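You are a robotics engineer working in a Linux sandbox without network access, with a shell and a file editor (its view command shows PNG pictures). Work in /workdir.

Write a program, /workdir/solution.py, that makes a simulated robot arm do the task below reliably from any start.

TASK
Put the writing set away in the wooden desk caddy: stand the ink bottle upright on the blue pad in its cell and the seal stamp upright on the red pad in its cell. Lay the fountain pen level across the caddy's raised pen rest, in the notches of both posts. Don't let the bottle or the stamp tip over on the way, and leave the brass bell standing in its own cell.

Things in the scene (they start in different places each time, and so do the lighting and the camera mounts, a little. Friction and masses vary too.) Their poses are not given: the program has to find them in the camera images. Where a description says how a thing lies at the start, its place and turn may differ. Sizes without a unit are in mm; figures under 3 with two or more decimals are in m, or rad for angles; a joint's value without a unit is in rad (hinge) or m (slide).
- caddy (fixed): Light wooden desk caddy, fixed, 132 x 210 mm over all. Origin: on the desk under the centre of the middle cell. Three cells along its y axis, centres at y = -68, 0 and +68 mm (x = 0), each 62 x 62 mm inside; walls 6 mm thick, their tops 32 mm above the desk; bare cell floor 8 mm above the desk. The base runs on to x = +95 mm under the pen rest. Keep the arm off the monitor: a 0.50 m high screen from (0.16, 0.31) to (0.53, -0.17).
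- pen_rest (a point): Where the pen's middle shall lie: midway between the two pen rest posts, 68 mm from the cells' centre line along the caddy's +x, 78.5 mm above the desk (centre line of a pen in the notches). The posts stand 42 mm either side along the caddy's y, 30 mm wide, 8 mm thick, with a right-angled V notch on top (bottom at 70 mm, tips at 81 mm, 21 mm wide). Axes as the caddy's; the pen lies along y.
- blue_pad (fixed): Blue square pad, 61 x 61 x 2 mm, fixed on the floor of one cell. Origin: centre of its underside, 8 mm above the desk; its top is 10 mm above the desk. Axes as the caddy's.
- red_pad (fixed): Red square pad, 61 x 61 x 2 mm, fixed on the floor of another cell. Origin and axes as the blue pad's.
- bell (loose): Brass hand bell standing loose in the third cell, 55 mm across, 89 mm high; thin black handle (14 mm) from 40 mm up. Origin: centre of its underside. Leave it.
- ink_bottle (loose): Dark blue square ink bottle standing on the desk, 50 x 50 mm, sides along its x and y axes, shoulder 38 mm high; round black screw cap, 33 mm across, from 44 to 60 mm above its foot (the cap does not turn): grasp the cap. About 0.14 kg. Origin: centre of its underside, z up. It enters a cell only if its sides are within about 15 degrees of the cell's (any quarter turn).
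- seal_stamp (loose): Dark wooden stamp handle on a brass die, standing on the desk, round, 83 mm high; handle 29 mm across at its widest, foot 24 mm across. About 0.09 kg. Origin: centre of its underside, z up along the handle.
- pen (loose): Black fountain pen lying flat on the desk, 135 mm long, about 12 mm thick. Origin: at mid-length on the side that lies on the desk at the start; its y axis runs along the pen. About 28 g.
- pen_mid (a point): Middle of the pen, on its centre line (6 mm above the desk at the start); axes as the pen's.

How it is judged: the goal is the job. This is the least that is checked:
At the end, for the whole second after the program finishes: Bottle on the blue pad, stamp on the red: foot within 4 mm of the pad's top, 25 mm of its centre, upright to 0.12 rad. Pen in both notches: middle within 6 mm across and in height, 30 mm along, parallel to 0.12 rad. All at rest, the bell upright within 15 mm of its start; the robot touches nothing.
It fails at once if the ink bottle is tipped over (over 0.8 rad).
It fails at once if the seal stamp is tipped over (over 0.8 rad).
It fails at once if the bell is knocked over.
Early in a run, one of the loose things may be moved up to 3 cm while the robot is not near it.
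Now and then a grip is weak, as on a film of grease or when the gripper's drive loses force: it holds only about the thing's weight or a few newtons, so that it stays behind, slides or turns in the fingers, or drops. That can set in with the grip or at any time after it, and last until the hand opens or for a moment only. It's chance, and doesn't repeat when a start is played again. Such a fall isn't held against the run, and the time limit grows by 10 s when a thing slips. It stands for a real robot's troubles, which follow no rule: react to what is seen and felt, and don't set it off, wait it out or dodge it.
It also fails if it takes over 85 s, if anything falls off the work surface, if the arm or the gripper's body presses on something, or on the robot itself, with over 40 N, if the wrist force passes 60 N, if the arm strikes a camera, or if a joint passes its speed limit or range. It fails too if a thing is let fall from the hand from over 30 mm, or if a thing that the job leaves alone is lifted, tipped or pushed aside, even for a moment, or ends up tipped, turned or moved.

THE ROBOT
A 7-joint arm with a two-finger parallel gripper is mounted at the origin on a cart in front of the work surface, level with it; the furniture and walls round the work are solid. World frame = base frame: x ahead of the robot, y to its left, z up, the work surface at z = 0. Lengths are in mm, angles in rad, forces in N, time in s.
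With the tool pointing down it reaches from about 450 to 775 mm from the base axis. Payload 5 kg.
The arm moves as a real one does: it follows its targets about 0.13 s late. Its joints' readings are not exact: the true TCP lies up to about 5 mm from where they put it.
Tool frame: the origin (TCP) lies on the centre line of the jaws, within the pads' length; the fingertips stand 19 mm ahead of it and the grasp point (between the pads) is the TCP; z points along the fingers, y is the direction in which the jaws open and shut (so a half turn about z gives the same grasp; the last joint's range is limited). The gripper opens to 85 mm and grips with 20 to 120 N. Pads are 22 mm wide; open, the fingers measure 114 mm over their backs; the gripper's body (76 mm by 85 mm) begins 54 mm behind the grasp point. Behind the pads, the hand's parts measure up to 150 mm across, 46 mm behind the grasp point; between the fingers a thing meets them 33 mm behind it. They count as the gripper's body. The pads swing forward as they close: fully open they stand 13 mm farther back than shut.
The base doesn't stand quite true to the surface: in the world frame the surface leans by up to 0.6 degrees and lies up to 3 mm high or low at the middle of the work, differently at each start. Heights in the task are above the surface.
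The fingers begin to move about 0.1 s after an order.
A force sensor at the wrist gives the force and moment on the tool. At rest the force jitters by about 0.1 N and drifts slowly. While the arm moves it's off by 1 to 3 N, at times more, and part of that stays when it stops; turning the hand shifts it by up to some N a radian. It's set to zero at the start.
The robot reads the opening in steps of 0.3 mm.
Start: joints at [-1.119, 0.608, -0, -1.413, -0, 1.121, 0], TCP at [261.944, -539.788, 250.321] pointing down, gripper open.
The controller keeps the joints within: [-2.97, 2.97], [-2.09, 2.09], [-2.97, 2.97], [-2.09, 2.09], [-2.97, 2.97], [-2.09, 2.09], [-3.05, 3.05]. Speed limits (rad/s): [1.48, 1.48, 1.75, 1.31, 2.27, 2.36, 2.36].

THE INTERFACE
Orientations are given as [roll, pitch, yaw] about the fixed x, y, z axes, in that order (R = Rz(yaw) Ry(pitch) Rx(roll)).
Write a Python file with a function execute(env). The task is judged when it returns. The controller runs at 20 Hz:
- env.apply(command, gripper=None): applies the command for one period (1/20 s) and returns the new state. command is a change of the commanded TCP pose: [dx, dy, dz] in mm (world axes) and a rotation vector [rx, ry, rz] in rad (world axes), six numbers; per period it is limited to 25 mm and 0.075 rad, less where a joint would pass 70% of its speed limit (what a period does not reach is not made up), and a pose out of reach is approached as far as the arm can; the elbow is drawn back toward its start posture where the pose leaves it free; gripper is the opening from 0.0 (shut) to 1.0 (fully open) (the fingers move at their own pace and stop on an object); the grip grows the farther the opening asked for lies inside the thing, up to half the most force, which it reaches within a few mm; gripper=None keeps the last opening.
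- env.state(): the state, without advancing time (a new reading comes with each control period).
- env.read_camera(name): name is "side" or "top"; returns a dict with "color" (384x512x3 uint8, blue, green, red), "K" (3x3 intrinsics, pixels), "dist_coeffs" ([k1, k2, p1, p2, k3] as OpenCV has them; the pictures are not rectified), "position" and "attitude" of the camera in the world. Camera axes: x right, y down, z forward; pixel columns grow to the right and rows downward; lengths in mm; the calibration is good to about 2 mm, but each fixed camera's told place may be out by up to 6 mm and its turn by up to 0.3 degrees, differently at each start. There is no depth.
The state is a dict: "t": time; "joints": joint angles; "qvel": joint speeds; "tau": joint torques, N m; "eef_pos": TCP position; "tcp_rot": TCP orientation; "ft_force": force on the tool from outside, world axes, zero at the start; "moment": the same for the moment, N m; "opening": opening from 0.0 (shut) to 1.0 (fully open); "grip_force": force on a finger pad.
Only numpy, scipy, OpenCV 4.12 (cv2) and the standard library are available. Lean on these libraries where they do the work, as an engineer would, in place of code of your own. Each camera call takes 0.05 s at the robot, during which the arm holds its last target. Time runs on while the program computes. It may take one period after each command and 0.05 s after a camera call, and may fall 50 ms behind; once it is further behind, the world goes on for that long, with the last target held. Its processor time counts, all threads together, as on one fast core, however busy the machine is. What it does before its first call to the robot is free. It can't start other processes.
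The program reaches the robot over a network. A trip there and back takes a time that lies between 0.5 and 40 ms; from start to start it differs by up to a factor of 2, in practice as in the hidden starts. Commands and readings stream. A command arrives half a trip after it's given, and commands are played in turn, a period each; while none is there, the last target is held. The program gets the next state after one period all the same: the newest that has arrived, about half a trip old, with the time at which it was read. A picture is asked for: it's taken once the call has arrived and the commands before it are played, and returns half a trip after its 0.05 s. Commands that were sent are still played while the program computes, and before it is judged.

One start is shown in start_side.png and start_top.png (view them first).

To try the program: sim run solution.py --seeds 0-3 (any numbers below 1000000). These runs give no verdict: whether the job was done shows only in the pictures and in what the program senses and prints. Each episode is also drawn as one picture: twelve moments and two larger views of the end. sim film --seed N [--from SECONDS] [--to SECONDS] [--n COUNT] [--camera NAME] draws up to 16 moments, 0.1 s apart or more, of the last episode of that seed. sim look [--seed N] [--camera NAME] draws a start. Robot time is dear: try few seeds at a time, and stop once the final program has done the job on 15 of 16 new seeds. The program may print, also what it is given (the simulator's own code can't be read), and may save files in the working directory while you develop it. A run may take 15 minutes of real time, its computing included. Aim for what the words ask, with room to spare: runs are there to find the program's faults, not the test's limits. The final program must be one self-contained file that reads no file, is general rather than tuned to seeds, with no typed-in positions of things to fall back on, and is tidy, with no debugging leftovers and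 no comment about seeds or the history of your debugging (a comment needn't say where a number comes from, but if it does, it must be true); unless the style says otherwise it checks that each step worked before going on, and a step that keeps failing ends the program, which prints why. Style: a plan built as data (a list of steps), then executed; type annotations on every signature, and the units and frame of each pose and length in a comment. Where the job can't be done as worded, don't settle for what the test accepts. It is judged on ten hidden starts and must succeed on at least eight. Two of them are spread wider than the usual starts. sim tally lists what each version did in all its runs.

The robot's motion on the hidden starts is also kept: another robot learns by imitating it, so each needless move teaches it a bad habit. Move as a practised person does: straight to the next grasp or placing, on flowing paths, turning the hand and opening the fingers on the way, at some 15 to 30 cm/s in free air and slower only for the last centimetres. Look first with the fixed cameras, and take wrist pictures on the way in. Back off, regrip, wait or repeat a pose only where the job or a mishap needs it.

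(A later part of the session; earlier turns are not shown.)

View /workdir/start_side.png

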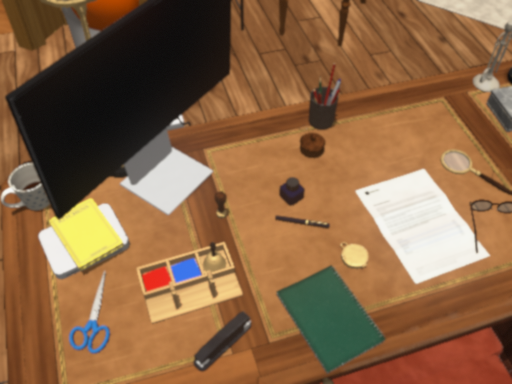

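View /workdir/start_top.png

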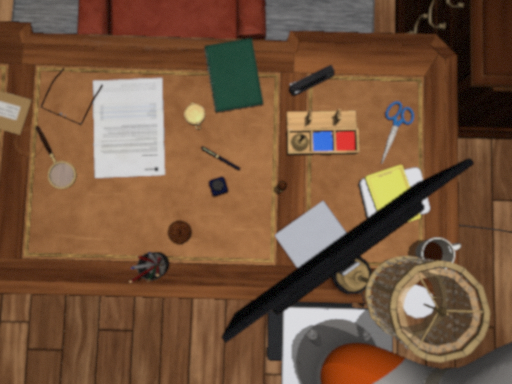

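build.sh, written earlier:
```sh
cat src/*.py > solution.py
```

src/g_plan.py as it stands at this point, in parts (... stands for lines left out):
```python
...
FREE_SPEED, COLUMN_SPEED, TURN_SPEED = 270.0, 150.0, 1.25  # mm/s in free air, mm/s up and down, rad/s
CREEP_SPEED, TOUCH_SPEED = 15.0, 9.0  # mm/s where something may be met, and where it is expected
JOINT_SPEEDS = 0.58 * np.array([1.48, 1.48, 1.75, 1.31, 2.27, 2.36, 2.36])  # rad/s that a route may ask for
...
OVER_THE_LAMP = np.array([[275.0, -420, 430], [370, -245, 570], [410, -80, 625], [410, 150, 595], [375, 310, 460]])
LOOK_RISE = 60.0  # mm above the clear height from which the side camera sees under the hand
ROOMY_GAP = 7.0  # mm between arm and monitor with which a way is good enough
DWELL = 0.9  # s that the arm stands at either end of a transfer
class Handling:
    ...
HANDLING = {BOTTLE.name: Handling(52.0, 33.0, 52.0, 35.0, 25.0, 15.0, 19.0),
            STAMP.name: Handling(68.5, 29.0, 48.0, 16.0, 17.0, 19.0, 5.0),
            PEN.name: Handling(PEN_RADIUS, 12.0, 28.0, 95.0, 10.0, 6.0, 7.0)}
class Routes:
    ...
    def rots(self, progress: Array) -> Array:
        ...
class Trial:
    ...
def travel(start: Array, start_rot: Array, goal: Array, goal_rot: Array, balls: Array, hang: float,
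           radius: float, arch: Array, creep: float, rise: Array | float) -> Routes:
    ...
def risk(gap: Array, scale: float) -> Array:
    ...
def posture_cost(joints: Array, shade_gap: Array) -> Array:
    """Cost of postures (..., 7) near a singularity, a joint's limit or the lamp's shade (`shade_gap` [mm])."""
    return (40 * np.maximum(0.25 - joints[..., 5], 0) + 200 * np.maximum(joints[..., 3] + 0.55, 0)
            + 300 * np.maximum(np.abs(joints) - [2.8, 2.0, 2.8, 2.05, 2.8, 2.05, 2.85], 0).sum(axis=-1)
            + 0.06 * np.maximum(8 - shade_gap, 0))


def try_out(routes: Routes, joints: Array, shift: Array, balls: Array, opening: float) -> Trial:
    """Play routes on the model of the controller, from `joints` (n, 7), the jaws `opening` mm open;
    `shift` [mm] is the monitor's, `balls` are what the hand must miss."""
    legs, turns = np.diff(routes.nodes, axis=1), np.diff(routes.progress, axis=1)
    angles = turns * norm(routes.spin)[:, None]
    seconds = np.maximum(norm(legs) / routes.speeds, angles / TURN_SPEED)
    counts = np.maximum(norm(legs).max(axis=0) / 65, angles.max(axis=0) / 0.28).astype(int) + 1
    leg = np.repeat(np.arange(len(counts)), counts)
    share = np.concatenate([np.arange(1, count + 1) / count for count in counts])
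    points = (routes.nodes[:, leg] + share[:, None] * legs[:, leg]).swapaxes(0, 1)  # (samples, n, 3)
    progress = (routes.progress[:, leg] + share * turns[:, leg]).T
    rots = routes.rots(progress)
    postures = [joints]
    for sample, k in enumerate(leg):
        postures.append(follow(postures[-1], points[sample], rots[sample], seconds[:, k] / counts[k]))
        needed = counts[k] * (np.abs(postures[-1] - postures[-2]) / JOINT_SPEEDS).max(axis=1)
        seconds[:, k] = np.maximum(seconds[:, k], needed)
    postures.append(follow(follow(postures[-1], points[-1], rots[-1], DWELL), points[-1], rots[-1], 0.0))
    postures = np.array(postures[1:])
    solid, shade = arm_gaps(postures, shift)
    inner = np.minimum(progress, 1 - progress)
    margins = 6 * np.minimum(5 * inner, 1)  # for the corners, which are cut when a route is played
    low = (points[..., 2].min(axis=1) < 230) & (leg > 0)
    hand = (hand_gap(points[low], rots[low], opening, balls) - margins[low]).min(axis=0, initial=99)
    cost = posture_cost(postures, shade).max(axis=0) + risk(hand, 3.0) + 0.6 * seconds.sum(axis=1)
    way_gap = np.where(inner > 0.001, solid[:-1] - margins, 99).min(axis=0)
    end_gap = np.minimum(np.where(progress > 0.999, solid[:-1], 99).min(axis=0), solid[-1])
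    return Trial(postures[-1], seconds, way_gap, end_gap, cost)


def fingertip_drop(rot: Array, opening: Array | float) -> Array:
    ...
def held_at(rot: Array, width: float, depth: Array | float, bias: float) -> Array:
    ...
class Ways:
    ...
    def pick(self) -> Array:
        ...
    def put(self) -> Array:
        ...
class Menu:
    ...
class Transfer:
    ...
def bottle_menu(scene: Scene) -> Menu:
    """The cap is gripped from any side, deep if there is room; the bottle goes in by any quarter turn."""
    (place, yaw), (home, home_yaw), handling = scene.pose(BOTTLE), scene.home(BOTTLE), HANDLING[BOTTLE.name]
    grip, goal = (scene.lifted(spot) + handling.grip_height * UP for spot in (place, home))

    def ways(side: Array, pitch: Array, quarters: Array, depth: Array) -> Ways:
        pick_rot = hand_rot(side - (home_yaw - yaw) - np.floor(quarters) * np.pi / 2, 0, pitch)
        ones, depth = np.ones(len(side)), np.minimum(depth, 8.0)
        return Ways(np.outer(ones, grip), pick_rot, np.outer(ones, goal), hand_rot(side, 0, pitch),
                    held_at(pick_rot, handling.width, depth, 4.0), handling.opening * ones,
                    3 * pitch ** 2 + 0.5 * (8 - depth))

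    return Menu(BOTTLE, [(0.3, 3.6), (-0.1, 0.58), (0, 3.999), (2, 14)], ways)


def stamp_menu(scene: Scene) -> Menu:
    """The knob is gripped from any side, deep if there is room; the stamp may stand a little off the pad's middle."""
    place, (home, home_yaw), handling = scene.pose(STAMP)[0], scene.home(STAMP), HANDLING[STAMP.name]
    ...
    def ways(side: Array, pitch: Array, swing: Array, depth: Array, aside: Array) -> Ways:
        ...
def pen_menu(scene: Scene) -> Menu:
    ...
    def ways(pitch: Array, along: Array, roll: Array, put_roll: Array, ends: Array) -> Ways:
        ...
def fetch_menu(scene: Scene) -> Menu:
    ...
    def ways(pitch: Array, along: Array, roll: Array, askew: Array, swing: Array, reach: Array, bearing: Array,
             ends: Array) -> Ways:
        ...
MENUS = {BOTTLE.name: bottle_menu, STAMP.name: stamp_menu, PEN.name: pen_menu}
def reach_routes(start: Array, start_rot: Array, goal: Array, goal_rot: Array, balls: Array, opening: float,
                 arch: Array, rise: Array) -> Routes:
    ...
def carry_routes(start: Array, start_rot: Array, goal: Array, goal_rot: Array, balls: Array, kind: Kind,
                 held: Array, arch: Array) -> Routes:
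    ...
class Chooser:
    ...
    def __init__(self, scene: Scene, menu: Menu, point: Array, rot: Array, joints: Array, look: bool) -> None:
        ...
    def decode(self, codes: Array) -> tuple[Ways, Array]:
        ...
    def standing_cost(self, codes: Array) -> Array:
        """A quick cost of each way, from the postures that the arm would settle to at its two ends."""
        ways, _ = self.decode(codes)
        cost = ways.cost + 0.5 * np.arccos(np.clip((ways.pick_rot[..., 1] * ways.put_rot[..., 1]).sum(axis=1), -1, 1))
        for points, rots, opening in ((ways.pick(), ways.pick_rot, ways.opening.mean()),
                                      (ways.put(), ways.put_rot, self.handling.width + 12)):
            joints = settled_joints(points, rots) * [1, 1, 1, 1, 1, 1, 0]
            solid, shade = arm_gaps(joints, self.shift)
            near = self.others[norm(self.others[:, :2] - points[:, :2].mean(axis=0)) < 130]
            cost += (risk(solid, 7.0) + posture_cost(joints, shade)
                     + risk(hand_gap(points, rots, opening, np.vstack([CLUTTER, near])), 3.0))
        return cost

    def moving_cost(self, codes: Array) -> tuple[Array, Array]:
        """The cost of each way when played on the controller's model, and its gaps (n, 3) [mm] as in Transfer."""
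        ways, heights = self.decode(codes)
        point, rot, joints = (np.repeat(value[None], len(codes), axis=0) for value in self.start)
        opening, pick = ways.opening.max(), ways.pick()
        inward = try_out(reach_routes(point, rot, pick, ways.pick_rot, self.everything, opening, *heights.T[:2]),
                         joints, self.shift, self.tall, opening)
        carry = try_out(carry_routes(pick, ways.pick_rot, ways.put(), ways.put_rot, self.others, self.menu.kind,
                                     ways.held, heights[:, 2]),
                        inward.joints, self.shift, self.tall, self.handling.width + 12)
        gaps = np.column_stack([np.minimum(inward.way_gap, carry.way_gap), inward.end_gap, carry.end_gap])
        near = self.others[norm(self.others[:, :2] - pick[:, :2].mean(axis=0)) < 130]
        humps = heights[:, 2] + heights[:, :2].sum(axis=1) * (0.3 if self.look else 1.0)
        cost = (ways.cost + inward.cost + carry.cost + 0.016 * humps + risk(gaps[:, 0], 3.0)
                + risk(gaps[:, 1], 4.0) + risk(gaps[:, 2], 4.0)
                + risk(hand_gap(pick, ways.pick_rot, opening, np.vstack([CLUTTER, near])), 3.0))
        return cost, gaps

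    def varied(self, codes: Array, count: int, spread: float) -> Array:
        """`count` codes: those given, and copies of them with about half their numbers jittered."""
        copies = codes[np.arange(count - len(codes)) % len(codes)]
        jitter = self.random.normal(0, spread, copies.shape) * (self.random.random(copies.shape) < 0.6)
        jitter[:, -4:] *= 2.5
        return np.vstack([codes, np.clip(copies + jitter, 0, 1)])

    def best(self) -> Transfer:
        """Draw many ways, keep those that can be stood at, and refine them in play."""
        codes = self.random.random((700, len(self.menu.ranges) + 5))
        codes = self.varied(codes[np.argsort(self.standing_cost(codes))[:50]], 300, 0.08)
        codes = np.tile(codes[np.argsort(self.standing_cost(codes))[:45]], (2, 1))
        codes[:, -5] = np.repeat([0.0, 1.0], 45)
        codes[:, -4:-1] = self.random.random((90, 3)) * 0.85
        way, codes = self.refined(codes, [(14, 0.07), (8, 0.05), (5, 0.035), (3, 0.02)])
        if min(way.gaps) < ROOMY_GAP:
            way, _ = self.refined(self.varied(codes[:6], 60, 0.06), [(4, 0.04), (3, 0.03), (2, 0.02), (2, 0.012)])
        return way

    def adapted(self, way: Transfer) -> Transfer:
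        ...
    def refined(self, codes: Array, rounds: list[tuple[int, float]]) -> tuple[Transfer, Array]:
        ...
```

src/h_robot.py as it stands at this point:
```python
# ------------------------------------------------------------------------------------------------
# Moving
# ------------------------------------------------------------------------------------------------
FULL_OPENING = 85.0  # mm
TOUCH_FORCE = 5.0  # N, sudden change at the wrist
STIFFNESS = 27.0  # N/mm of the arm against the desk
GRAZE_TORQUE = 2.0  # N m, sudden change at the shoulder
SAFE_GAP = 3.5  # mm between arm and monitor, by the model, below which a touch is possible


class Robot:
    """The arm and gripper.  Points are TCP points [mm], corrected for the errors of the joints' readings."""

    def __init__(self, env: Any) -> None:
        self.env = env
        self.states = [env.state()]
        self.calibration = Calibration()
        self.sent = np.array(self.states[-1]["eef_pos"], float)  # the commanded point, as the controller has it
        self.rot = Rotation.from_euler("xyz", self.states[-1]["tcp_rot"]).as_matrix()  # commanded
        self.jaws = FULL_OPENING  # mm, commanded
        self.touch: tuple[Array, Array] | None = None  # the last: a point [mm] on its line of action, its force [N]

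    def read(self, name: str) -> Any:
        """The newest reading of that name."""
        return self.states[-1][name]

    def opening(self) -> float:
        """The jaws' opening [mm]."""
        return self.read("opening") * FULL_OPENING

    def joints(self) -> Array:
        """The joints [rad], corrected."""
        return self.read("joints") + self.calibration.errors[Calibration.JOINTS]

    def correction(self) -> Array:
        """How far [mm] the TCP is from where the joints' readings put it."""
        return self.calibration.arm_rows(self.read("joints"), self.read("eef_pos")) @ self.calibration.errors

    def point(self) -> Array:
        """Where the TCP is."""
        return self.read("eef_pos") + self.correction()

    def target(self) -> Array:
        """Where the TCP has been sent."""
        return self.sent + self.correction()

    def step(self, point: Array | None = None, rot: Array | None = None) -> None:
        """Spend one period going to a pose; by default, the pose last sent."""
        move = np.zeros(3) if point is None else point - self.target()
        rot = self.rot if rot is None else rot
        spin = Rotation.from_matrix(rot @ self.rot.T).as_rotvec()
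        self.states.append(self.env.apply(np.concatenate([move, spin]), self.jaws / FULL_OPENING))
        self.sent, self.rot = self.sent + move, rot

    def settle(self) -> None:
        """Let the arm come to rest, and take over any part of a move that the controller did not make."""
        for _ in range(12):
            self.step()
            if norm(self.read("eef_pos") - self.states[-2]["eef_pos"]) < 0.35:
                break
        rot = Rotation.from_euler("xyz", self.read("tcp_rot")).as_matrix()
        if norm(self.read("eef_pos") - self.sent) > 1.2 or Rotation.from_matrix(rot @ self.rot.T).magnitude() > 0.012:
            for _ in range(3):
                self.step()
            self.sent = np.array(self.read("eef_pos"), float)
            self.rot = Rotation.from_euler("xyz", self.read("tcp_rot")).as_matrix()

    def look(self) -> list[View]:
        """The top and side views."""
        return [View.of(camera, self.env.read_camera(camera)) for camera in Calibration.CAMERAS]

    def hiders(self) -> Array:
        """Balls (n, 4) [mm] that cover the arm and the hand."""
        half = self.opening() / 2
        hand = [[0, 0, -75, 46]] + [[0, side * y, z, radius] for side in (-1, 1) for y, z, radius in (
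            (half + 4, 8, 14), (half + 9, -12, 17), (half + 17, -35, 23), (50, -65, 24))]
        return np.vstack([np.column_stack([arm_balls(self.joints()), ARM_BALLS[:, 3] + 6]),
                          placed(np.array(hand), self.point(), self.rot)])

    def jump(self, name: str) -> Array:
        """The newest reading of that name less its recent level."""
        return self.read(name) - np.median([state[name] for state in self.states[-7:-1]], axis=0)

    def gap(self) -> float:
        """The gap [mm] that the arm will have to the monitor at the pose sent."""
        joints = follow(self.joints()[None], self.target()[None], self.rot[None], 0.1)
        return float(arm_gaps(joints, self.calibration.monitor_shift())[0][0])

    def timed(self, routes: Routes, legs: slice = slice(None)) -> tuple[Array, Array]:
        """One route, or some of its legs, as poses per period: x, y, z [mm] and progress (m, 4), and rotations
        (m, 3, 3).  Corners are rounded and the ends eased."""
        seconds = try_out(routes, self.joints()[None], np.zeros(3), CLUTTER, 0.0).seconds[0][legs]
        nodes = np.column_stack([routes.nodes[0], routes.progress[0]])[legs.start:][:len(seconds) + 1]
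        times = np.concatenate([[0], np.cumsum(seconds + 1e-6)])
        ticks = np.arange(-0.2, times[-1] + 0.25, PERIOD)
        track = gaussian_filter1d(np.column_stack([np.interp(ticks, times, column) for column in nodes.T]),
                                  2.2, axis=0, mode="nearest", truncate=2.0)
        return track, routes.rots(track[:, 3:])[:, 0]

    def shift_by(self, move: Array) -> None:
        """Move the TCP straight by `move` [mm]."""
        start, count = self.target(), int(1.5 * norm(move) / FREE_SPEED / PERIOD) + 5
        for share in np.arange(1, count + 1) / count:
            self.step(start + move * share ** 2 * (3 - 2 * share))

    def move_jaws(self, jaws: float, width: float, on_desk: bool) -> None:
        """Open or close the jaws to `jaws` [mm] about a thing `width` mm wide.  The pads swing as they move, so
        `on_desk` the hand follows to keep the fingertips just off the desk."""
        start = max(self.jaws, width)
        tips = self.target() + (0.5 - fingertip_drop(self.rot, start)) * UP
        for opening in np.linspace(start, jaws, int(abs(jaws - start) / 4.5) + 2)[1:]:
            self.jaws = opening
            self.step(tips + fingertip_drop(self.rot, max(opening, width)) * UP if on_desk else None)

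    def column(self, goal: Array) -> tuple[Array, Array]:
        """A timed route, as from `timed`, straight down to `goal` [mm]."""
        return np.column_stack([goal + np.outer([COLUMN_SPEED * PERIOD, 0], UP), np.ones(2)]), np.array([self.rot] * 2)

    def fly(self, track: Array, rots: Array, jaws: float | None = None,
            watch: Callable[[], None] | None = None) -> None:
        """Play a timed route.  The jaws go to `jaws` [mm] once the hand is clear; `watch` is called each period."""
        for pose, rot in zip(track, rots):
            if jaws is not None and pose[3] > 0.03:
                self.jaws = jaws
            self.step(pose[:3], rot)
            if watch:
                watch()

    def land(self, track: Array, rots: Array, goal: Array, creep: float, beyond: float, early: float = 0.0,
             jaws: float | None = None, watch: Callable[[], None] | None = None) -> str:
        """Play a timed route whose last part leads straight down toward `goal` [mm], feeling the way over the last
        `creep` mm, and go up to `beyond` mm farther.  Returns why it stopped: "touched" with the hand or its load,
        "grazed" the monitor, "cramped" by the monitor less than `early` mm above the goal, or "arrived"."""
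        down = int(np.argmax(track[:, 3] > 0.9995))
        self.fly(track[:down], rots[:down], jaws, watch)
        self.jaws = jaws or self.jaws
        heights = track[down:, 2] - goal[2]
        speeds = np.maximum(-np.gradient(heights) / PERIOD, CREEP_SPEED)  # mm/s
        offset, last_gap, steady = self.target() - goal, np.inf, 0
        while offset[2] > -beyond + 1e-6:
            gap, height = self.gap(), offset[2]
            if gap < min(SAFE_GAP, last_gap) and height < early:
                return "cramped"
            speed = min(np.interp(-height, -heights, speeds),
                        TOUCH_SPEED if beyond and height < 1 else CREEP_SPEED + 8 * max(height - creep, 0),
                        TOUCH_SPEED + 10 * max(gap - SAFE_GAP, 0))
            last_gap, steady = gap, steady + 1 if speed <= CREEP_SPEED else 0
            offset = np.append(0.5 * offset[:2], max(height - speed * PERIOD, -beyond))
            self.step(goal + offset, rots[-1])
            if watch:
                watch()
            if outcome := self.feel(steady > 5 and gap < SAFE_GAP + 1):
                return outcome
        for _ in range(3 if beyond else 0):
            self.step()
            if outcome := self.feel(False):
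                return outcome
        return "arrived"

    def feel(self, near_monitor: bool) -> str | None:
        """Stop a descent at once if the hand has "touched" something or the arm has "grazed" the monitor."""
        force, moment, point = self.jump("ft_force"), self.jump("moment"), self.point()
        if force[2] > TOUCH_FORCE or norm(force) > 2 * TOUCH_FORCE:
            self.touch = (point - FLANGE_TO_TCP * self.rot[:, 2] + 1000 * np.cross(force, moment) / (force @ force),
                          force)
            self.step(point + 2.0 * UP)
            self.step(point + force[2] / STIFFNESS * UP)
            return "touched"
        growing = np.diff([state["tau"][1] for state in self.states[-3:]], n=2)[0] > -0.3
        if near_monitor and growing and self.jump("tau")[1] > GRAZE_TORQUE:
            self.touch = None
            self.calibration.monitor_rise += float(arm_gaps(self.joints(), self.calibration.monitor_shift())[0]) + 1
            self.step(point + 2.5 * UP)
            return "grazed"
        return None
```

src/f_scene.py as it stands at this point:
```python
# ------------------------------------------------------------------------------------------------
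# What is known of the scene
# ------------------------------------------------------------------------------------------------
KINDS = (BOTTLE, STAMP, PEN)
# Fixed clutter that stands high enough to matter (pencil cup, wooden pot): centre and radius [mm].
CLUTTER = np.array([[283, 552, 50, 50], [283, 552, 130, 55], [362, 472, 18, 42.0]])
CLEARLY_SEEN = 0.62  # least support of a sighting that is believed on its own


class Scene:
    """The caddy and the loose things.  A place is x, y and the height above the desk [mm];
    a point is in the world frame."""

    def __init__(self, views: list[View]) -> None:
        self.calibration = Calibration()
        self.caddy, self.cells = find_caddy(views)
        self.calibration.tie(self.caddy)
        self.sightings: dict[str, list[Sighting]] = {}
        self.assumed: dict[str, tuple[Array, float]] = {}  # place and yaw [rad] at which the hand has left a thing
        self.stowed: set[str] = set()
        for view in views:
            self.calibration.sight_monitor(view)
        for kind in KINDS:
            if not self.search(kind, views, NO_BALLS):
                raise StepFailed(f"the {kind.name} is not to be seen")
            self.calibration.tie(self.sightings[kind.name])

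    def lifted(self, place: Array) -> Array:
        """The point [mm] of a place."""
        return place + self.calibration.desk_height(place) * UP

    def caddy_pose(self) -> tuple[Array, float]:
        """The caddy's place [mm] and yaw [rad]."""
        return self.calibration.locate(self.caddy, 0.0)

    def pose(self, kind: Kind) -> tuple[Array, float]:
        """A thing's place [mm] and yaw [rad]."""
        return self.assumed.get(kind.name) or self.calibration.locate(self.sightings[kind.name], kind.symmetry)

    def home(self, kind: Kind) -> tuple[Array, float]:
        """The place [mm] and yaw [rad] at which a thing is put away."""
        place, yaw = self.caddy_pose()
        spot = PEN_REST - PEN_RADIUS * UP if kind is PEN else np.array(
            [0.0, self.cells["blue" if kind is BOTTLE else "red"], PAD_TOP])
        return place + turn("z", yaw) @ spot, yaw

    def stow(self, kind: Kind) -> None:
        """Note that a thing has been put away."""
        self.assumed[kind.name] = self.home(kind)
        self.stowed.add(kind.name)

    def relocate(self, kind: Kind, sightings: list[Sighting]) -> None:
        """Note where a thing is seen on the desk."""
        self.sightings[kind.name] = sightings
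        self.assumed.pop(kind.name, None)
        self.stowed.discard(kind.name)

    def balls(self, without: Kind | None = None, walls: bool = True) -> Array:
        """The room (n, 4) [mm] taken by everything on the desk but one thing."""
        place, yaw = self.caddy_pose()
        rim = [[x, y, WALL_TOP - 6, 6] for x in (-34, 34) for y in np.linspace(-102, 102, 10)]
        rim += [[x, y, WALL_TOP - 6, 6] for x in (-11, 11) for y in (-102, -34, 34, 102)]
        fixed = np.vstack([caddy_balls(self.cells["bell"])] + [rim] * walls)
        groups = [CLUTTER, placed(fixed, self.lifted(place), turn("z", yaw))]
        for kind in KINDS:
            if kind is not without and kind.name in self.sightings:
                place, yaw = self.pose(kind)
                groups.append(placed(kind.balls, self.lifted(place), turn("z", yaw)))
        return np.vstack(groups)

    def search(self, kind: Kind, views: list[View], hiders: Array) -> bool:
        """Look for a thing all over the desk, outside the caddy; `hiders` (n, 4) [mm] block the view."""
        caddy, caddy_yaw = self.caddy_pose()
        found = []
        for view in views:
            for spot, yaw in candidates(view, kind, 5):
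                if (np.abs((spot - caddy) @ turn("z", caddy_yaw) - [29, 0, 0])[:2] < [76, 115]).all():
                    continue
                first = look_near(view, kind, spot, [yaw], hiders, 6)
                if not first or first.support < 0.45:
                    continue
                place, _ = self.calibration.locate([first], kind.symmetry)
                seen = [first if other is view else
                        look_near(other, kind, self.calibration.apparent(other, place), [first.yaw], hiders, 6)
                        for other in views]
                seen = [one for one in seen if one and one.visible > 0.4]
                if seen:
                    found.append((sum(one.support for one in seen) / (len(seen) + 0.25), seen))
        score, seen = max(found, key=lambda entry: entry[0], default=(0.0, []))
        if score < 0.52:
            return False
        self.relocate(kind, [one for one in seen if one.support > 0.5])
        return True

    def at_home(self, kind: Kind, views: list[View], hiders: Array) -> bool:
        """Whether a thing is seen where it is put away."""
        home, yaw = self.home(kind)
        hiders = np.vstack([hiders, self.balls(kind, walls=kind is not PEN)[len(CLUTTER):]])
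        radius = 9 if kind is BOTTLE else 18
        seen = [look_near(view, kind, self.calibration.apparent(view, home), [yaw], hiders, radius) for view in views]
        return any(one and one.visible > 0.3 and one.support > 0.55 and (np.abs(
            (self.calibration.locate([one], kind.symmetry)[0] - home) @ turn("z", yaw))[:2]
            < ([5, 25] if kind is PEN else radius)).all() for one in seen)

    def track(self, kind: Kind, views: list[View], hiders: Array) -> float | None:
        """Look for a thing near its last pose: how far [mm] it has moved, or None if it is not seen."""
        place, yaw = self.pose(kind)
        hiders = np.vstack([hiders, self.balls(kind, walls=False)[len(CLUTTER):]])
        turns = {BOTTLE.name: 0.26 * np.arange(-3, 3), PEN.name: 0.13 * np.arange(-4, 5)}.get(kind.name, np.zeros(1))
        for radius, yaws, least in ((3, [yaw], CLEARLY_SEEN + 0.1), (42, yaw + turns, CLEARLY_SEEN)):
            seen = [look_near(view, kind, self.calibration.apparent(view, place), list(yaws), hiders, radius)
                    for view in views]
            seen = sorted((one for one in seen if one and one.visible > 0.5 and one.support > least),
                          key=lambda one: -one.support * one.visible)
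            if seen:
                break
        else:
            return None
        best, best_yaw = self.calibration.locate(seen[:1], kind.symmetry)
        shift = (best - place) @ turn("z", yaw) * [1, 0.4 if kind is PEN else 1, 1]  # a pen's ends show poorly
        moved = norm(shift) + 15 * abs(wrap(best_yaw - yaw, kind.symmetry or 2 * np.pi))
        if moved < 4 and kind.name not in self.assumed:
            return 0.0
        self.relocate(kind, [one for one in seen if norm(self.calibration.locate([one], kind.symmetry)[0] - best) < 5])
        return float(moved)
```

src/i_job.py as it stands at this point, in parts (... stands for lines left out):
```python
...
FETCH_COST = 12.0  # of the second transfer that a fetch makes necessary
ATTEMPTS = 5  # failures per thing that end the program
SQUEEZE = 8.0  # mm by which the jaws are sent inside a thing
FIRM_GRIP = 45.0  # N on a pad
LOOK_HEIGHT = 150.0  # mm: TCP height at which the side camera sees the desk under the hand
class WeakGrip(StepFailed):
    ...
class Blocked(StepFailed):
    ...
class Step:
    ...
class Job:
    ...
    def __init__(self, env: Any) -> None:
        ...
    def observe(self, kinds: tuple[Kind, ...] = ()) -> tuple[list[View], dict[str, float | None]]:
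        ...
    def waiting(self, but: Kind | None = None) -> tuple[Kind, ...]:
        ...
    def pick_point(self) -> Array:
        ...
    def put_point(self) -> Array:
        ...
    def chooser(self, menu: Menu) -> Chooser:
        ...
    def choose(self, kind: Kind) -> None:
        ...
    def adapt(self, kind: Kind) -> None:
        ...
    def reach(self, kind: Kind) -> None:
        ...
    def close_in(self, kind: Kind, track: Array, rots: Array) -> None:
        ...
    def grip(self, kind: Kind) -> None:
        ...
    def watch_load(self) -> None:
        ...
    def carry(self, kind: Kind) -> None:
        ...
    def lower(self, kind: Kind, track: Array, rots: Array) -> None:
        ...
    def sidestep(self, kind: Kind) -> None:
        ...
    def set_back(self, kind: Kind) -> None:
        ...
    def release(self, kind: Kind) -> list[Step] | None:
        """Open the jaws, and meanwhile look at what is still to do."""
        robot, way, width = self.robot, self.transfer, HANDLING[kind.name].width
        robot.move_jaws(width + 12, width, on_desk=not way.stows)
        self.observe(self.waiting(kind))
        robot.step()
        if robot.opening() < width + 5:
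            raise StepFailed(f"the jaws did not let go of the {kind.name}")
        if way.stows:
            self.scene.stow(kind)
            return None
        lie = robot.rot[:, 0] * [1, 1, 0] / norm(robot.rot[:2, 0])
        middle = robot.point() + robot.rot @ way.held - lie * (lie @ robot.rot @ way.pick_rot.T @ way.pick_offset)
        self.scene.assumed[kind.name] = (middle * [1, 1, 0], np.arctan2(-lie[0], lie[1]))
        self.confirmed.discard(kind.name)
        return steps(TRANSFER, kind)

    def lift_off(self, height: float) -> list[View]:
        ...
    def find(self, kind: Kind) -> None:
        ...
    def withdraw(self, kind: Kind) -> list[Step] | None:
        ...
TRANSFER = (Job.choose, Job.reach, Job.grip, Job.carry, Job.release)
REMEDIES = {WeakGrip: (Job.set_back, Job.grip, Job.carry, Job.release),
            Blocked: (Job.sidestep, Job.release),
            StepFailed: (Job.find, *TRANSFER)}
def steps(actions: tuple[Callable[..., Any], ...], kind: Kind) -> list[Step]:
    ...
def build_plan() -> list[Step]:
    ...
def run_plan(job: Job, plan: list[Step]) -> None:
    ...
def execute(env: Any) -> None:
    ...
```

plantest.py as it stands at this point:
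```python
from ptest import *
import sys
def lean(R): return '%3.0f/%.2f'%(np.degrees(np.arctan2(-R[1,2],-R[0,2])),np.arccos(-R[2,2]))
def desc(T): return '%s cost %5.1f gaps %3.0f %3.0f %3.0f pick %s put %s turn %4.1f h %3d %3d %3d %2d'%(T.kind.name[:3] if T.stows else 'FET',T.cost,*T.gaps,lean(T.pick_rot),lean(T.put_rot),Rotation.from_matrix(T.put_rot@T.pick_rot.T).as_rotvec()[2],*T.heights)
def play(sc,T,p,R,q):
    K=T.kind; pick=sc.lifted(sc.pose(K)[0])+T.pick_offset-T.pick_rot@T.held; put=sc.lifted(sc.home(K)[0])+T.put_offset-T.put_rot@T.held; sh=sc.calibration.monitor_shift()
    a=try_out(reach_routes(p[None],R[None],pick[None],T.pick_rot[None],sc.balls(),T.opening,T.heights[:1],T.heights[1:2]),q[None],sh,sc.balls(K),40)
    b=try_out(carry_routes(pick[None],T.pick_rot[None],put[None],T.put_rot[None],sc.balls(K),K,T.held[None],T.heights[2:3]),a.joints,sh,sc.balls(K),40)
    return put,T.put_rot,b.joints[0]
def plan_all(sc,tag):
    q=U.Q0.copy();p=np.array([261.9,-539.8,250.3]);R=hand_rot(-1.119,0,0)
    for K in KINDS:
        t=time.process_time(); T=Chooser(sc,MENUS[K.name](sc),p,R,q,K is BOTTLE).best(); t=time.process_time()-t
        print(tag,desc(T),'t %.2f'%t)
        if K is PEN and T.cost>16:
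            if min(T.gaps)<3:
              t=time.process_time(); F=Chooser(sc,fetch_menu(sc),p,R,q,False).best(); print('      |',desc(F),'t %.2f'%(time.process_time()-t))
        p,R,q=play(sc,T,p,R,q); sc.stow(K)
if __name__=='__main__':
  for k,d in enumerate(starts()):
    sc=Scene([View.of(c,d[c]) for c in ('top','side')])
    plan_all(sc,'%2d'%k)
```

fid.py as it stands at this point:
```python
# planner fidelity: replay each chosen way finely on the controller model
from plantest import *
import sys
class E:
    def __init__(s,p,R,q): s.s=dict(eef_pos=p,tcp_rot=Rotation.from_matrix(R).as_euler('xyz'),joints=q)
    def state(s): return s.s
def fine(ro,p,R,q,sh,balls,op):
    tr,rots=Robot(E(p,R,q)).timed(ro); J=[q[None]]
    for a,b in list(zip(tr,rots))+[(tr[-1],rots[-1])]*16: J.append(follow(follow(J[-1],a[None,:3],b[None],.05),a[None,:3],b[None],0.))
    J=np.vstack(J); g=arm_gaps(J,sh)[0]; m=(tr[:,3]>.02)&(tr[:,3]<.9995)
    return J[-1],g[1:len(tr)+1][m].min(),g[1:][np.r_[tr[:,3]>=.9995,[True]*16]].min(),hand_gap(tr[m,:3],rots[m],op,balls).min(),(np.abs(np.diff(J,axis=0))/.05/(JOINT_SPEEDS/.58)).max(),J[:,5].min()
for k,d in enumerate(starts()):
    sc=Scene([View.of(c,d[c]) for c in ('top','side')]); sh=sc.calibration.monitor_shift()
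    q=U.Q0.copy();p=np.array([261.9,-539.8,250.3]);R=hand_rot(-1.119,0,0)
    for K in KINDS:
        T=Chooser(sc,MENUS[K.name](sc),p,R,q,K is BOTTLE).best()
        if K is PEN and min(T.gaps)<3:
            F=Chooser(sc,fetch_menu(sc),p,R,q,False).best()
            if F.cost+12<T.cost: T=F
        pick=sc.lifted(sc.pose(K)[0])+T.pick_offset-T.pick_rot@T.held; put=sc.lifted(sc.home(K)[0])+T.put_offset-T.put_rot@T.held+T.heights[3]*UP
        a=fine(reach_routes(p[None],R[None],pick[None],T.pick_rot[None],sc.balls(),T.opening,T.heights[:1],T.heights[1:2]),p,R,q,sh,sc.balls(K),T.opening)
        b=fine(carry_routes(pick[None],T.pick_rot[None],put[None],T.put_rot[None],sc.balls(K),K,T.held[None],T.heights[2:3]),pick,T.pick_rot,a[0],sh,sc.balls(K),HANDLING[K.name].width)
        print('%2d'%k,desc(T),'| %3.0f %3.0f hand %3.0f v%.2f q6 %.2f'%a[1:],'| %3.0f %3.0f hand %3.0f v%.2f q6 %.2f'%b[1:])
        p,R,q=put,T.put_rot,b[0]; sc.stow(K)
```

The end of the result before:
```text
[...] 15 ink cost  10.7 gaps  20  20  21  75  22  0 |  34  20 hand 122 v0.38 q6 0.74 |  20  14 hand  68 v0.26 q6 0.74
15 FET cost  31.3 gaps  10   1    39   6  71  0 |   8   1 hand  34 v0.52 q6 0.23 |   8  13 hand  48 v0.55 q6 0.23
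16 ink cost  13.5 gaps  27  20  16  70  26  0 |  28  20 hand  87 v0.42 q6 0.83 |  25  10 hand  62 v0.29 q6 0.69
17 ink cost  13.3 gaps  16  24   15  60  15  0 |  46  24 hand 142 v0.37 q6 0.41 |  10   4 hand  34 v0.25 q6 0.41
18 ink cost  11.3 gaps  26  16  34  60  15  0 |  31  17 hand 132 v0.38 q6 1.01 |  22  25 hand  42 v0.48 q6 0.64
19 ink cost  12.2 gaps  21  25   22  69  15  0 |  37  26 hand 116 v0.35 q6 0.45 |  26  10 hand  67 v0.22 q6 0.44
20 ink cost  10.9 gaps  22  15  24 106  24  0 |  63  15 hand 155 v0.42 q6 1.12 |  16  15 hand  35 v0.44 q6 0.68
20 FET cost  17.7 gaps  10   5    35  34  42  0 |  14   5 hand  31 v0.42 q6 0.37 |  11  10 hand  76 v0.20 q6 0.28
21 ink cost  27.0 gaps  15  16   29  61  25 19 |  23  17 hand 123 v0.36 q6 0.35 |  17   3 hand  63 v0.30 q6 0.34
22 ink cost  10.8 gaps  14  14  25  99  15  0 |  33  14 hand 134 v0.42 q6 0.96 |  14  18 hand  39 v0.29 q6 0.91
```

```bash
cd /workdir && cat > pf.py <<'EOF'
from plantest import *
import cProfile,pstats
d=starts()[3]
pr=cProfile.Profile(); pr.enable()
sc=Scene([View.of(c,d[c]) for c in ('top','side')])
pr.disable(); pstats.Stats(pr).sort_stats('cumtime').print_stats(14)
pr=cProfile.Profile(); pr.enable()
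plan_all(sc,'')
pr.disable(); pstats.Stats(pr).sort_stats('cumtime').print_stats(24)
EOF
OMP_NUM_THREADS=1 python3 pf.py | cut -c1-150
```

```text
         108812 function calls (108804 primitive calls) in 0.800 seconds

   Ordered by: cumulative time
   List reduced from 261 to 14 due to restriction <14>

   ncalls  tottime  percall  cumtime  percall filename:lineno(function)
        1    0.000    0.000    0.795    0.795 /workdir/solution.py:650(__init__)
        3    0.003    0.001    0.764    0.255 /workdir/solution.py:707(search)
        6    0.016    0.003    0.612    0.102 /workdir/solution.py:472(candidates)
      156    0.544    0.003    0.544    0.003 {filter2D}
       37    0.000    0.000    0.144    0.004 /workdir/solution.py:461(look_near)
       41    0.020    0.000    0.136    0.003 /workdir/solution.py:309(fit_outline)
      205    0.023    0.000    0.054    0.000 /workdir/solution.py:252(outline)
        7    0.004    0.001    0.032    0.005 /workdir/solution.py:381(__init__)
      164    0.010    0.000    0.031    0.000 /workdir/solution.py:280(edge_offsets)
       41    0.006    0.000    0.026    0.001 /workdir/solution.py:293(best_shift)
     1670    0.025    0.000    0.025    0.000 /workdir/solution.py:198(project)
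        1    0.000    0.000    0.019    0.019 /workdir/solution.py:421(find_caddy)
      205    0.005    0.000    0.012    0.000 /workdir/solution.py:208(shows)


 ink cost  36.5 gaps  12  18   5 pick  11/0.44 put 131/0.44 turn  2.1 h  35  60  18  0 t 0.42
 sea cost  10.7 gaps  22  19   8 pick -160/0.41 put 132/0.41 turn -1.2 h  42  10  21  0 t 0.21
 pen cost  23.2 gaps  16  15   4 pick -149/0.29 put 166/0.46 turn -2.6 h  15   0 155  4 t 0.35
         240672 function calls (240670 primitive calls) in 1.020 seconds

   Ordered by: cumulative time
   List reduced from 234 to 24 due to restriction <24>

   ncalls  tottime  percall  cumtime  percall filename:lineno(function)
        1    0.000    0.000    1.020    1.020 /workdir/plantest.py:10(plan_all)
        3    0.000    0.000    0.980    0.327 /workdir/solution.py:1099(best)
        5    0.001    0.000    0.848    0.170 /workdir/solution.py:1117(refined)
       25    0.002    0.000    0.841    0.034 /workdir/solution.py:1074(moving_cost)
       56    0.022    0.000    0.735    0.013 /workdir/solution.py:860(try_out)
     1104    0.091    0.000    0.366    0.000 /workdir/solution.py:120(follow)
       68    0.080    0.001    0.259    0.004 /workdir/solution.py:104(arm_gaps)
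     1184    0.115    0.000    0.217    0.000 /workdir/solution.py:64(link_frames)
       93    0.051    0.001    0.183    0.002 /workdir/solution.py:156(hand_gap)
       68    0.026    0.000    0.134    0.002 /workdir/solution.py:97(arm_balls)
     2104    0.131    0.000    0.131    0.000 {built-in method numpy._core._multiarray_umath.c_einsum}
        6    0.001    0.000    0.129    0.022 /workdir/solution.py:1061(standing_cost)
       56    0.055    0.001    0.110    0.002 /workdir/solution.py:819(travel)
     2733    0.070    0.000    0.078    0.000 /workdir/solution.py:29(turn)
       12    0.001    0.000    0.068    0.006 /workdir/solution.py:134(settled_joints)
     2611    0.066    0.000    0.066    0.000 {method 'reduce' of 'numpy.ufunc' objects}
      713    0.013    0.000    0.059    0.000 /workdir/solution.py:46(norm)
       28    0.000    0.000    0.057    0.002 /workdir/solution.py:1023(reach_routes)
       28    0.000    0.000    0.054    0.002 /workdir/solution.py:1029(carry_routes)
      630    0.001    0.000    0.054    0.000 {method 'min' of 'numpy.ndarray' objects}
```

```bash
cd /workdir && python3 - <<'EOF'
def sub(f,a,b):
    s=open(f).read(); assert s.count(a)==1,(f,a,s.count(a)); open(f,'w').write(s.replace(a,b))
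g='src/g_plan.py'; j='src/i_job.py'; h='src/h_robot.py'; f='src/f_scene.py'
sub(g,"ones, depth = np.ones(len(side)), np.minimum(depth, 8.0)","ones = np.ones(len(side))")
sub(g,"(2, 14)], ways)","(2, 8)], ways)")
sub(g,"0.5 * (8 - depth))","0.6 * (8 - depth))")
sub(g,"balls: Array, opening: float) -> Trial:","balls: Array, opening: float, stride: float) -> Trial:")
sub(g,'''`balls` are what the hand must miss."""
    legs''','''`balls` are what the hand must miss, and the samples are `stride` mm apart."""
    legs''')
sub(g,"np.maximum(norm(legs).max(axis=0) / 65, angles.max(axis=0) / 0.28).astype(int) + 1","(np.maximum(norm(legs), 230 * angles).max(axis=0) / stride).astype(int) + 1")
sub(g,"def moving_cost(self, codes: Array) ->","def moving_cost(self, codes: Array, stride: float) ->")
sub(g,'''"""The cost of each way when played on the controller's model, and its gaps (n, 3) [mm] as in Transfer."""''','''"""The cost of each way when played on the controller's model, `stride` mm at a time, and its gaps (n, 3)
        [mm] as in Transfer."""''')
sub(g,"joints, self.shift, self.tall, opening)","joints, self.shift, self.tall, opening, stride)")
sub(g,"self.handling.width + 12)\n        gaps","self.handling.width + 12, stride)\n        gaps")
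s=open(g).read(); s=s[:s.index("    def best(self)")]+'''    def fittest(self, codes: Array, cost: Array, keep: int, crowding: float) -> Array:
        """The `keep` cheapest codes.  To keep unlike ways in the running, each pays `crowding` for every cheaper
        one that turns the hand about as far."""
        order = np.argsort(cost)
        ways = self.decode(codes[order])[0]
        turns = np.round(Rotation.from_matrix(ways.put_rot @ ways.pick_rot.swapaxes(1, 2)).as_rotvec()[:, 2] / 0.8)
        ahead = np.tril(turns[:, None] == turns, -1).sum(axis=1)
        return codes[order[np.argsort(cost[order] + crowding * ahead)[:keep]]]

    def best(self) -> Transfer:
        """Draw many ways, keep those that can be stood at, and refine them in play."""
        codes = self.random.random((700, len(self.menu.ranges) + 5))
        codes = self.varied(self.fittest(codes, self.standing_cost(codes), 50, 1.0), 300, 0.08)
        codes = np.tile(self.fittest(codes, self.standing_cost(codes), 45, 0.6), (2, 1))
        codes[:, -5] = np.repeat([0.0, 1.0], 45)
        codes[:, -4:-1] = self.random.random((90, 3)) * 0.7
        for keep, spread, crowding in ((14, 0.07, 4.0), (9, 0.05, 3.0), (6, 0.04, 2.0)):
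            codes = self.varied(self.fittest(codes, self.moving_cost(codes, 75.0)[0], keep, crowding), 60, spread)
        return self.refined(self.varied(self.fittest(codes, self.moving_cost(codes, 75.0)[0], 5, 2.0), 40, 0.02))

    def adapted(self, way: Transfer) -> Transfer:
        """A way much like one that was chosen before the thing moved, for the hand that is now above it."""
        code = way.code.copy()
        code[-4:-2] = 0.0
        return self.refined(self.varied(code[None], 40, 0.02))

    def refined(self, codes: Array) -> Transfer:
        """The best of the codes when played in small strides, improved further as long as it is cramped."""
        cost, gaps = self.moving_cost(codes, 30.0)
        for keep, spread in ((5, 0.06), (4, 0.05), (3, 0.035), (2, 0.025), (2, 0.015)):
            if gaps[cost.argmin()].min() > ROOMY_GAP:
                break
            codes = self.varied(self.fittest(codes, cost, keep, 1.0), 45, spread)
            cost, gaps = self.moving_cost(codes, 30.0)
        n, (ways, heights), scene, kind = cost.argmin(), self.decode(codes), self.scene, self.menu.kind
        return Transfer(kind, self.menu.stows, ways.pick_spot[n] - scene.lifted(scene.pose(kind)[0]), ways.pick_rot[n],
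                        ways.put_spot[n] - heights[n, 3] * UP - scene.lifted(scene.home(kind)[0]), ways.put_rot[n],
                        ways.held[n], float(ways.opening[n]), heights[n], tuple(gaps[n]), float(cost[n]), codes[n])


'''
open(g,'w').write(s)
sub(h,"CLUTTER, 0.0).seconds","CLUTTER, 0.0, 40.0).seconds")
sub(f,"""        for view in views:
            for spot""","""        for view in views:
            if any(score > CLEARLY_SEEN and len(seen) == len(views) for score, seen in found):
                break
            for spot""")
sub(j,"        robot.move_jaws(width + 12, width, on_desk=not way.stows)\n        self.observe(self.waiting(kind))\n        robot.step()\n        if robot.opening() < width + 5:\n            raise StepFailed(f\"the jaws did not let go of the {kind.name}\")\n",
"""        robot.move_jaws(width + 12, width, on_desk=not way.stows)
        self.observe(self.waiting(kind))
        robot.step()
        if robot.opening() < width + 5:
            raise StepFailed(f"the jaws did not let go of the {kind.name}")
""")
sub('plantest.py',"sc.balls(K),40)\n    b","sc.balls(K),40,30)\n    b"); sub('plantest.py',"sc.balls(K),40)\n    return","sc.balls(K),40,30)\n    return")
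sub('fid.py',"        T=Chooser(sc,MENUS","        t0=time.process_time(); T=Chooser(sc,MENUS"); sub('fid.py',"        pick=sc.lifted","        t0=time.process_time()-t0; pick=sc.lifted"); sub('fid.py',"desc(T),'|","desc(T),'t%.2f'%t0,'|")
EOF
sh build.sh; OMP_NUM_THREADS=1 python3 fid.py | sed 's/hand//g; s/ v0\.[0-4].//g'
```

```text
 0 ink cost  18.1 gaps  19  21   6 pick  71/0.45 put 118/0.45 turn  0.8 h  36  63  25  1 t0.40 |  32  21  149 q6 1.06 |  17   5   59 q6 0.66
 0 sea cost  19.7 gaps  19  21   3 pick 121/0.47 put 108/0.47 turn -0.2 h  15  21  16  0 t0.34 |  19  21   27 q6 0.66 |  14   3   48 q6 0.71
 0 pen cost  18.6 gaps  10   9   4 pick -178/0.24 put 159/0.41 turn -2.5 h  30   2  34  0 t0.38 |  12   9   32 q6 0.52 |   7   3   15 q6 0.42
 1 ink cost  11.1 gaps  16  17  13 pick 120/0.38 put  69/0.38 turn -0.9 h  18  87  15  0 t0.21 |  31  17  142 q6 0.87 |  16  12   59 q6 0.86
 1 sea cost   7.4 gaps  28  15  28 pick -145/0.29 put  77/0.29 turn -2.4 h  34   6  15  0 t0.19 |  27  15   35 v0.52 q6 0.57 |  28  27   35 q6 0.57
 1 pen cost  13.5 gaps  18   8  20 pick -174/0.35 put 134/0.22 turn -0.3 h  20   8  25  0 t0.18 |  13   8    9 q6 0.30 |  24  20   17 q6 0.30
 2 ink cost  10.2 gaps  21  30  15 pick -172/0.34 put 112/0.34 turn -1.3 h  39  62  15  0 t0.25 |  44  30   92 q6 0.46 |  22  12   38 q6 0.46
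 2 sea cost   5.0 gaps  21  28  20 pick 127/0.22 put 107/0.22 turn -0.3 h  16   1  15  0 t0.18 |  21  28   24 q6 0.70 |  28  20   31 q6 0.76
 2 pen cost  12.5 gaps  21  10  12 pick 166/0.25 put 152/0.33 turn -2.2 h  17  29  54  0 t0.19 |  16  10   17 q6 0.49 |  17  12   21 q6 0.49
 3 ink cost  13.4 gaps  11  13  10 pick  93/0.39 put 123/0.39 turn  0.5 h  44  69  30  0 t0.20 |  22  13  127 q6 0.96 |  13  11   32 q6 0.69
 3 sea cost   9.8 gaps  18  28   8 pick -143/0.45 put 135/0.45 turn -1.4 h  15  32  15  0 t0.18 |  26  28   23 q6 0.31 |  20   7   51 q6 0.31
 3 pen cost  22.5 gaps  10  10   5 pick -161/0.34 put 166/0.38 turn -2.6 h  64  34  85  0 t0.38 |  11  10   20 q6 0.26 |   8   5   19 q6 0.26
 4 ink cost  21.2 gaps  17  10   4 pick 159/0.30 put  84/0.30 turn -1.3 h  15 140  15  0 t0.46 |  50  10  151 q6 0.49 |  16   2   62 q6 0.49
 4 sea cost   7.1 gaps  20  21  21 pick -179/0.24 put 128/0.24 turn -0.9 h  15  23  16  0 t0.18 |  20  21   30 q6 0.52 |  22  20   33 q6 0.52
 4 FET cost  10.0 gaps  16  11  15 pick -159/0.27 put 171/0.27 turn -0.5 h  17  41  15  0 t0.54 |  19  11   19 q6 0.41 |  15  15   59 v0.57 q6 0.41
 5 ink cost  15.2 gaps  25  21   8 pick -137/0.27 put 117/0.27 turn -1.8 h  33  85  17  0 t0.22 |  41  21  123 q6 0.45 |  26   4   55 q6 0.45
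 5 sea cost  16.3 gaps  23  25   6 pick 120/0.43 put 112/0.43 turn -0.1 h  15  37  20  0 t0.32 |  23  25   32 q6 0.71 |  17   6   57 q6 0.69
 5 pen cost  10.6 gaps  13  16   8 pick 118/0.28 put 157/0.49 turn -1.0 h  17  32  16  0 t0.18 |  13  16   16 q6 0.64 |  12   8   26 q6 0.33
 6 ink cost  15.3 gaps  12  29   6 pick -127/0.34 put 123/0.34 turn -1.9 h  18  66  17  0 t0.49 |  44  29   74 q6 0.41 |   6   3   38 q6 0.41
 6 sea cost   7.4 gaps  15  25  17 pick 129/0.32 put 124/0.32 turn -0.1 h  15   0  19  0 t0.18 |  13  25   22 q6 0.63 |  22  16   33 q6 0.69
 6 pen cost  22.4 gaps   8   3   8 pick -165/0.36 put 149/0.32 turn -0.7 h  15   0  15  0 t0.64 |   3   3   14 q6 0.31 |  17   8   19 q6 0.31
 7 ink cost  17.0 gaps  12   8   9 pick  29/0.31 put 146/0.31 turn  2.0 h  23  60  15  0 t0.25 |  19   8  160 q6 0.92 |  12  12   41 v0.54 q6 0.62
 7 sea cost   5.9 gaps  22  24  16 pick 163/0.49 put 145/0.49 turn -0.3 h  15   2  17  0 t0.21 |  24  24   18 v0.50 q6 0.40 |  23  15   54 q6 0.40
 7 pen cost  76.6 gaps  18   4   3 pick 161/0.33 put 166/0.51 turn -2.2 h  15   0  18  1 t0.41 |  10   4   13 q6 0.40 |   8   2   15 q6 0.30
 8 ink cost   8.8 gaps  23  22  18 pick 105/0.40 put  98/0.40 turn -0.1 h  20 118  15  0 t0.26 |  44  22  120 q6 1.00 |  22  18   38 q6 0.83
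 8 sea cost   3.3 gaps  22  26  24 pick 108/0.31 put 102/0.31 turn -0.1 h  17   1  19  0 t0.19 |  24  26   22 q6 0.83 |  25  24   32 q6 0.80
 8 pen cost  10.7 gaps  10   7  11 pick -158/0.38 put 145/0.48 turn -1.8 h  37   1  15  0 t0.26 |  12   7   20 q6 0.29 |  16  10   18 q6 0.29
 9 ink cost  70.2 gaps   6  -1  -2 pick 134/0.39 put 102/0.39 turn -0.6 h  80 303  16 19 t0.52 |  97  -0  306 q6 0.54 |   2  -3   40 q6 0.54
 9 sea cost  14.5 gaps  10  23   7 pick -150/0.34 put 116/0.34 turn -1.6 h  18   0  15  0 t0.34 |   8  23   36 q6 0.40 |  18   5   66 q6 0.40
 9 pen cost  13.8 gaps  11  19   6 pick -175/0.33 put 157/0.42 turn -1.9 h  18  17  16  0 t0.39 |  17  19   27 q6 0.36 |  10   5   19 q6 0.36
10 ink cost  12.1 gaps  14  14  11 pick 108/0.20 put  80/0.20 turn -0.5 h  24 103  15  0 t0.23 |  42  14  104 q6 0.79 |  15  11   28 q6 0.79
10 sea cost   6.1 gaps  22  23  22 pick 158/0.25 put 126/0.25 turn -0.6 h  16  15  17  0 t0.19 |  22  23   22 q6 0.63 |  23  21   31 q6 0.63
10 pen cost  12.6 gaps  15  14   9 pick 179/0.28 put 161/0.51 turn -2.3 h  15  43 107  0 t0.19 |  19  14   18 q6 0.42 |  13   9   21 q6 0.27
11 ink cost  14.6 gaps  16   9  16 pick   9/0.32 put 131/0.32 turn  2.1 h  24  66  22  0 t0.21 |  22   9   99 q6 0.92 |  15  17   33 v0.50 q6 0.72
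11 sea cost   7.7 gaps  21  21  13 pick 128/0.36 put  99/0.36 turn -0.5 h  24   0  24  0 t0.19 |  21  20   24 q6 0.72 |  21  13   62 q6 0.81
11 pen cost   7.6 gaps  23  16  13 pick 140/0.19 put 150/0.32 turn -1.5 h  18   0  15  0 t0.17 |  21  16   22 q6 0.62 |  18  12   19 q6 0.58
12 ink cost  13.6 gaps  34  20  19 pick  42/0.31 put  98/0.31 turn  1.0 h  16  60  16  0 t0.22 |  31  20   75 q6 0.99 |  30  17   61 v0.50 q6 0.84
12 sea cost   4.1 gaps  26  25  26 pick  64/0.09 put  90/0.09 turn  0.5 h  15   0  17  0 t0.20 |  26  25   34 q6 0.80 |  26  26   32 q6 0.80
12 pen cost  12.8 gaps  26   4  18 pick -152/0.36 put 144/0.34 turn -1.1 h  15   0  15  0 t0.33 |  10   5   15 q6 0.31 |  24  18   16 q6 0.31
13 ink cost  12.2 gaps  27  19  12 pick 166/0.31 put 125/0.31 turn -0.7 h  17  77  15  0 t0.23 |  54  19  111 q6 0.63 |  22  11   34 q6 0.63
13 sea cost   6.9 gaps  24  32  17 pick  94/0.24 put 130/0.24 turn  0.6 h  15   4  22  0 t0.18 |  23  32   23 q6 0.67 |  24  17   28 q6 0.75
13 pen cost  16.0 gaps  25   6   7 pick 164/0.25 put 174/0.45 turn -2.3 h  18   0  34  0 t0.36 |  10   6   21 q6 0.64 |  11   6   13 q6 0.36
14 ink cost  12.3 gaps  28  13  11 pick 117/0.28 put  76/0.28 turn -0.7 h  58 126  28  0 t0.21 |  46  13  168 q6 0.78 |  20  10   35 q6 0.78
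14 sea cost   5.9 gaps  22  26  23 pick  92/0.39 put 103/0.39 turn  0.2 h  15   1  15  0 t0.15 |  21  26   20 q6 0.90 |  27  24   36 q6 0.83
14 FET cost  46.5 gaps   8  -2   8 pick -163/0.42 put 158/0.42 turn -0.7 h  15   0  15  0 t0.80 |  -1  -2   25 q6 0.25 |   8   8   52 v0.57 q6 0.25
15 ink cost  11.1 gaps  22  21  15 pick 133/0.25 put  81/0.25 turn -0.9 h  16  79  15  0 t0.22 |  35  21  124 q6 0.75 |  21  14   69 q6 0.75
15 sea cost   9.3 gaps  22  25  13 pick 111/0.54 put 109/0.54 turn -0.0 h  15  13  18  0 t0.16 |  27  25   36 v0.56 q6 0.86 |  19  13   55 q6 0.70
15 FET cost  31.4 gaps  10   1  11 pick -141/0.45 put -172/0.45 turn -0.5 h  60   0  58  0 t0.78 |   7   1   37 v0.53 q6 0.23 |   8  11   50 v0.56 q6 0.23
16 ink cost  14.0 gaps  23  16  10 pick 124/0.43 put 116/0.43 turn -0.1 h  25  87  25  0 t0.21 |  29  16  101 q6 0.82 |  22  10   62 q6 0.65
16 sea cost   4.9 gaps  22  29  21 pick  99/0.35 put 129/0.35 turn  0.5 h  23   0  15  0 t0.19 |  21  29   37 q6 0.65 |  31  22   32 q6 0.69
16 pen cost   5.7 gaps  26  16  15 pick -167/0.24 put 156/0.39 turn -1.1 h  16  11  24  0 t0.18 |  26  16   13 q6 0.44 |  23  14   19 q6 0.44
17 ink cost  14.3 gaps  19  24   7 pick -150/0.35 put 122/0.35 turn -1.5 h  65 105  16  0 t0.29 |  57  24  160 q6 0.43 |   9   3   35 q6 0.43
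17 sea cost   8.6 gaps  18  21  15 pick  79/0.45 put 129/0.45 turn  0.9 h  59   4  16  0 t0.18 |  17  22   31 q6 0.63 |  19  16   30 q6 0.59
17 pen cost  18.8 gaps  12   6   7 pick 159/0.38 put 149/0.40 turn -0.2 h  15   4  18  0 t0.35 |  15   6   17 v0.51 q6 0.46 |   9   7   17 q6 0.46
18 ink cost  11.5 gaps  23  16  26 pick  30/0.31 put 144/0.31 turn  2.0 h  15  76  15  0 t0.21 |  35  16  152 q6 0.99 |  21  27   41 q6 0.67
18 sea cost   3.8 gaps  36  26  27 pick -164/0.27 put 131/0.27 turn -1.1 h  18   4  17  0 t0.20 |  37  26   21 q6 0.58 |  38  27   48 q6 0.58
18 pen cost   4.8 gaps  31  15  15 pick 144/0.11 put 163/0.28 turn -1.7 h  15  12  15  0 t0.19 |  25  15   12 q6 0.66 |  20  14   21 q6 0.59
19 ink cost  12.8 gaps  21  25  12 pick -174/0.34 put 112/0.34 turn -1.3 h  27  77  15  0 t0.23 |  38  26  122 q6 0.44 |  25  10   67 q6 0.44
19 sea cost  13.9 gaps  20  20   7 pick 100/0.50 put 115/0.50 turn  0.3 h  15  11  19  0 t0.18 |  24  20   29 q6 0.72 |  17   7   33 q6 0.63
19 pen cost  25.9 gaps  17   6   6 pick -164/0.25 put 169/0.22 turn -2.7 h 180  98  18  0 t0.44 |  18   6   40 v0.55 q6 0.44 |  10   6   23 q6 0.44
20 ink cost  11.4 gaps  19  13  16 pick  72/0.37 put 127/0.37 turn  1.0 h  48  72  23  0 t0.24 |  52  13  132 q6 1.12 |  16  15   35 q6 0.66
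20 sea cost  12.2 gaps  24  27   7 pick -161/0.40 put 104/0.40 turn -1.6 h  47  26  15  0 t0.27 |  24  27   23 q6 0.39 |  24   6   65 q6 0.39
20 FET cost  15.6 gaps  17   7  15 pick 166/0.30 put 154/0.30 turn -0.2 h  55  19  43  0 t0.70 |  14   8   28 q6 0.43 |  15  15   49 q6 0.43
21 ink cost  27.3 gaps  13  15   4 pick -176/0.43 put 114/0.43 turn -1.2 h  66  77  24 19 t0.47 |  26  15  139 q6 0.32 |  15   3   61 q6 0.31
21 sea cost  12.7 gaps  12  21   8 pick  90/0.45 put 126/0.45 turn  0.6 h  15  48  16  0 t0.20 |  11  21   27 q6 0.69 |  10   8   19 q6 0.57
21 pen cost  11.1 gaps  19  13   9 pick 151/0.31 put 153/0.45 turn -0.4 h  15   7  23  0 t0.18 |  18  13   19 q6 0.44 |  16   8   18 q6 0.43
22 ink cost  10.5 gaps  12  14  17 pick  93/0.46 put 111/0.46 turn  0.3 h  40  86  15  0 t0.23 |  24  14  120 q6 1.06 |  12  18   37 q6 0.80
22 sea cost   3.3 gaps  24  24  26 pick  81/0.38 put 127/0.38 turn  0.8 h  26   0  17  0 t0.18 |  26  24   20 q6 0.80 |  26  26   30 q6 0.71
22 pen cost   6.7 gaps  27  12  21 pick 173/0.23 put 132/0.13 turn -0.2 h  25   0  15  0 t0.20 |  18  12   15 q6 0.49 |  27  21   27 q6 0.49
```

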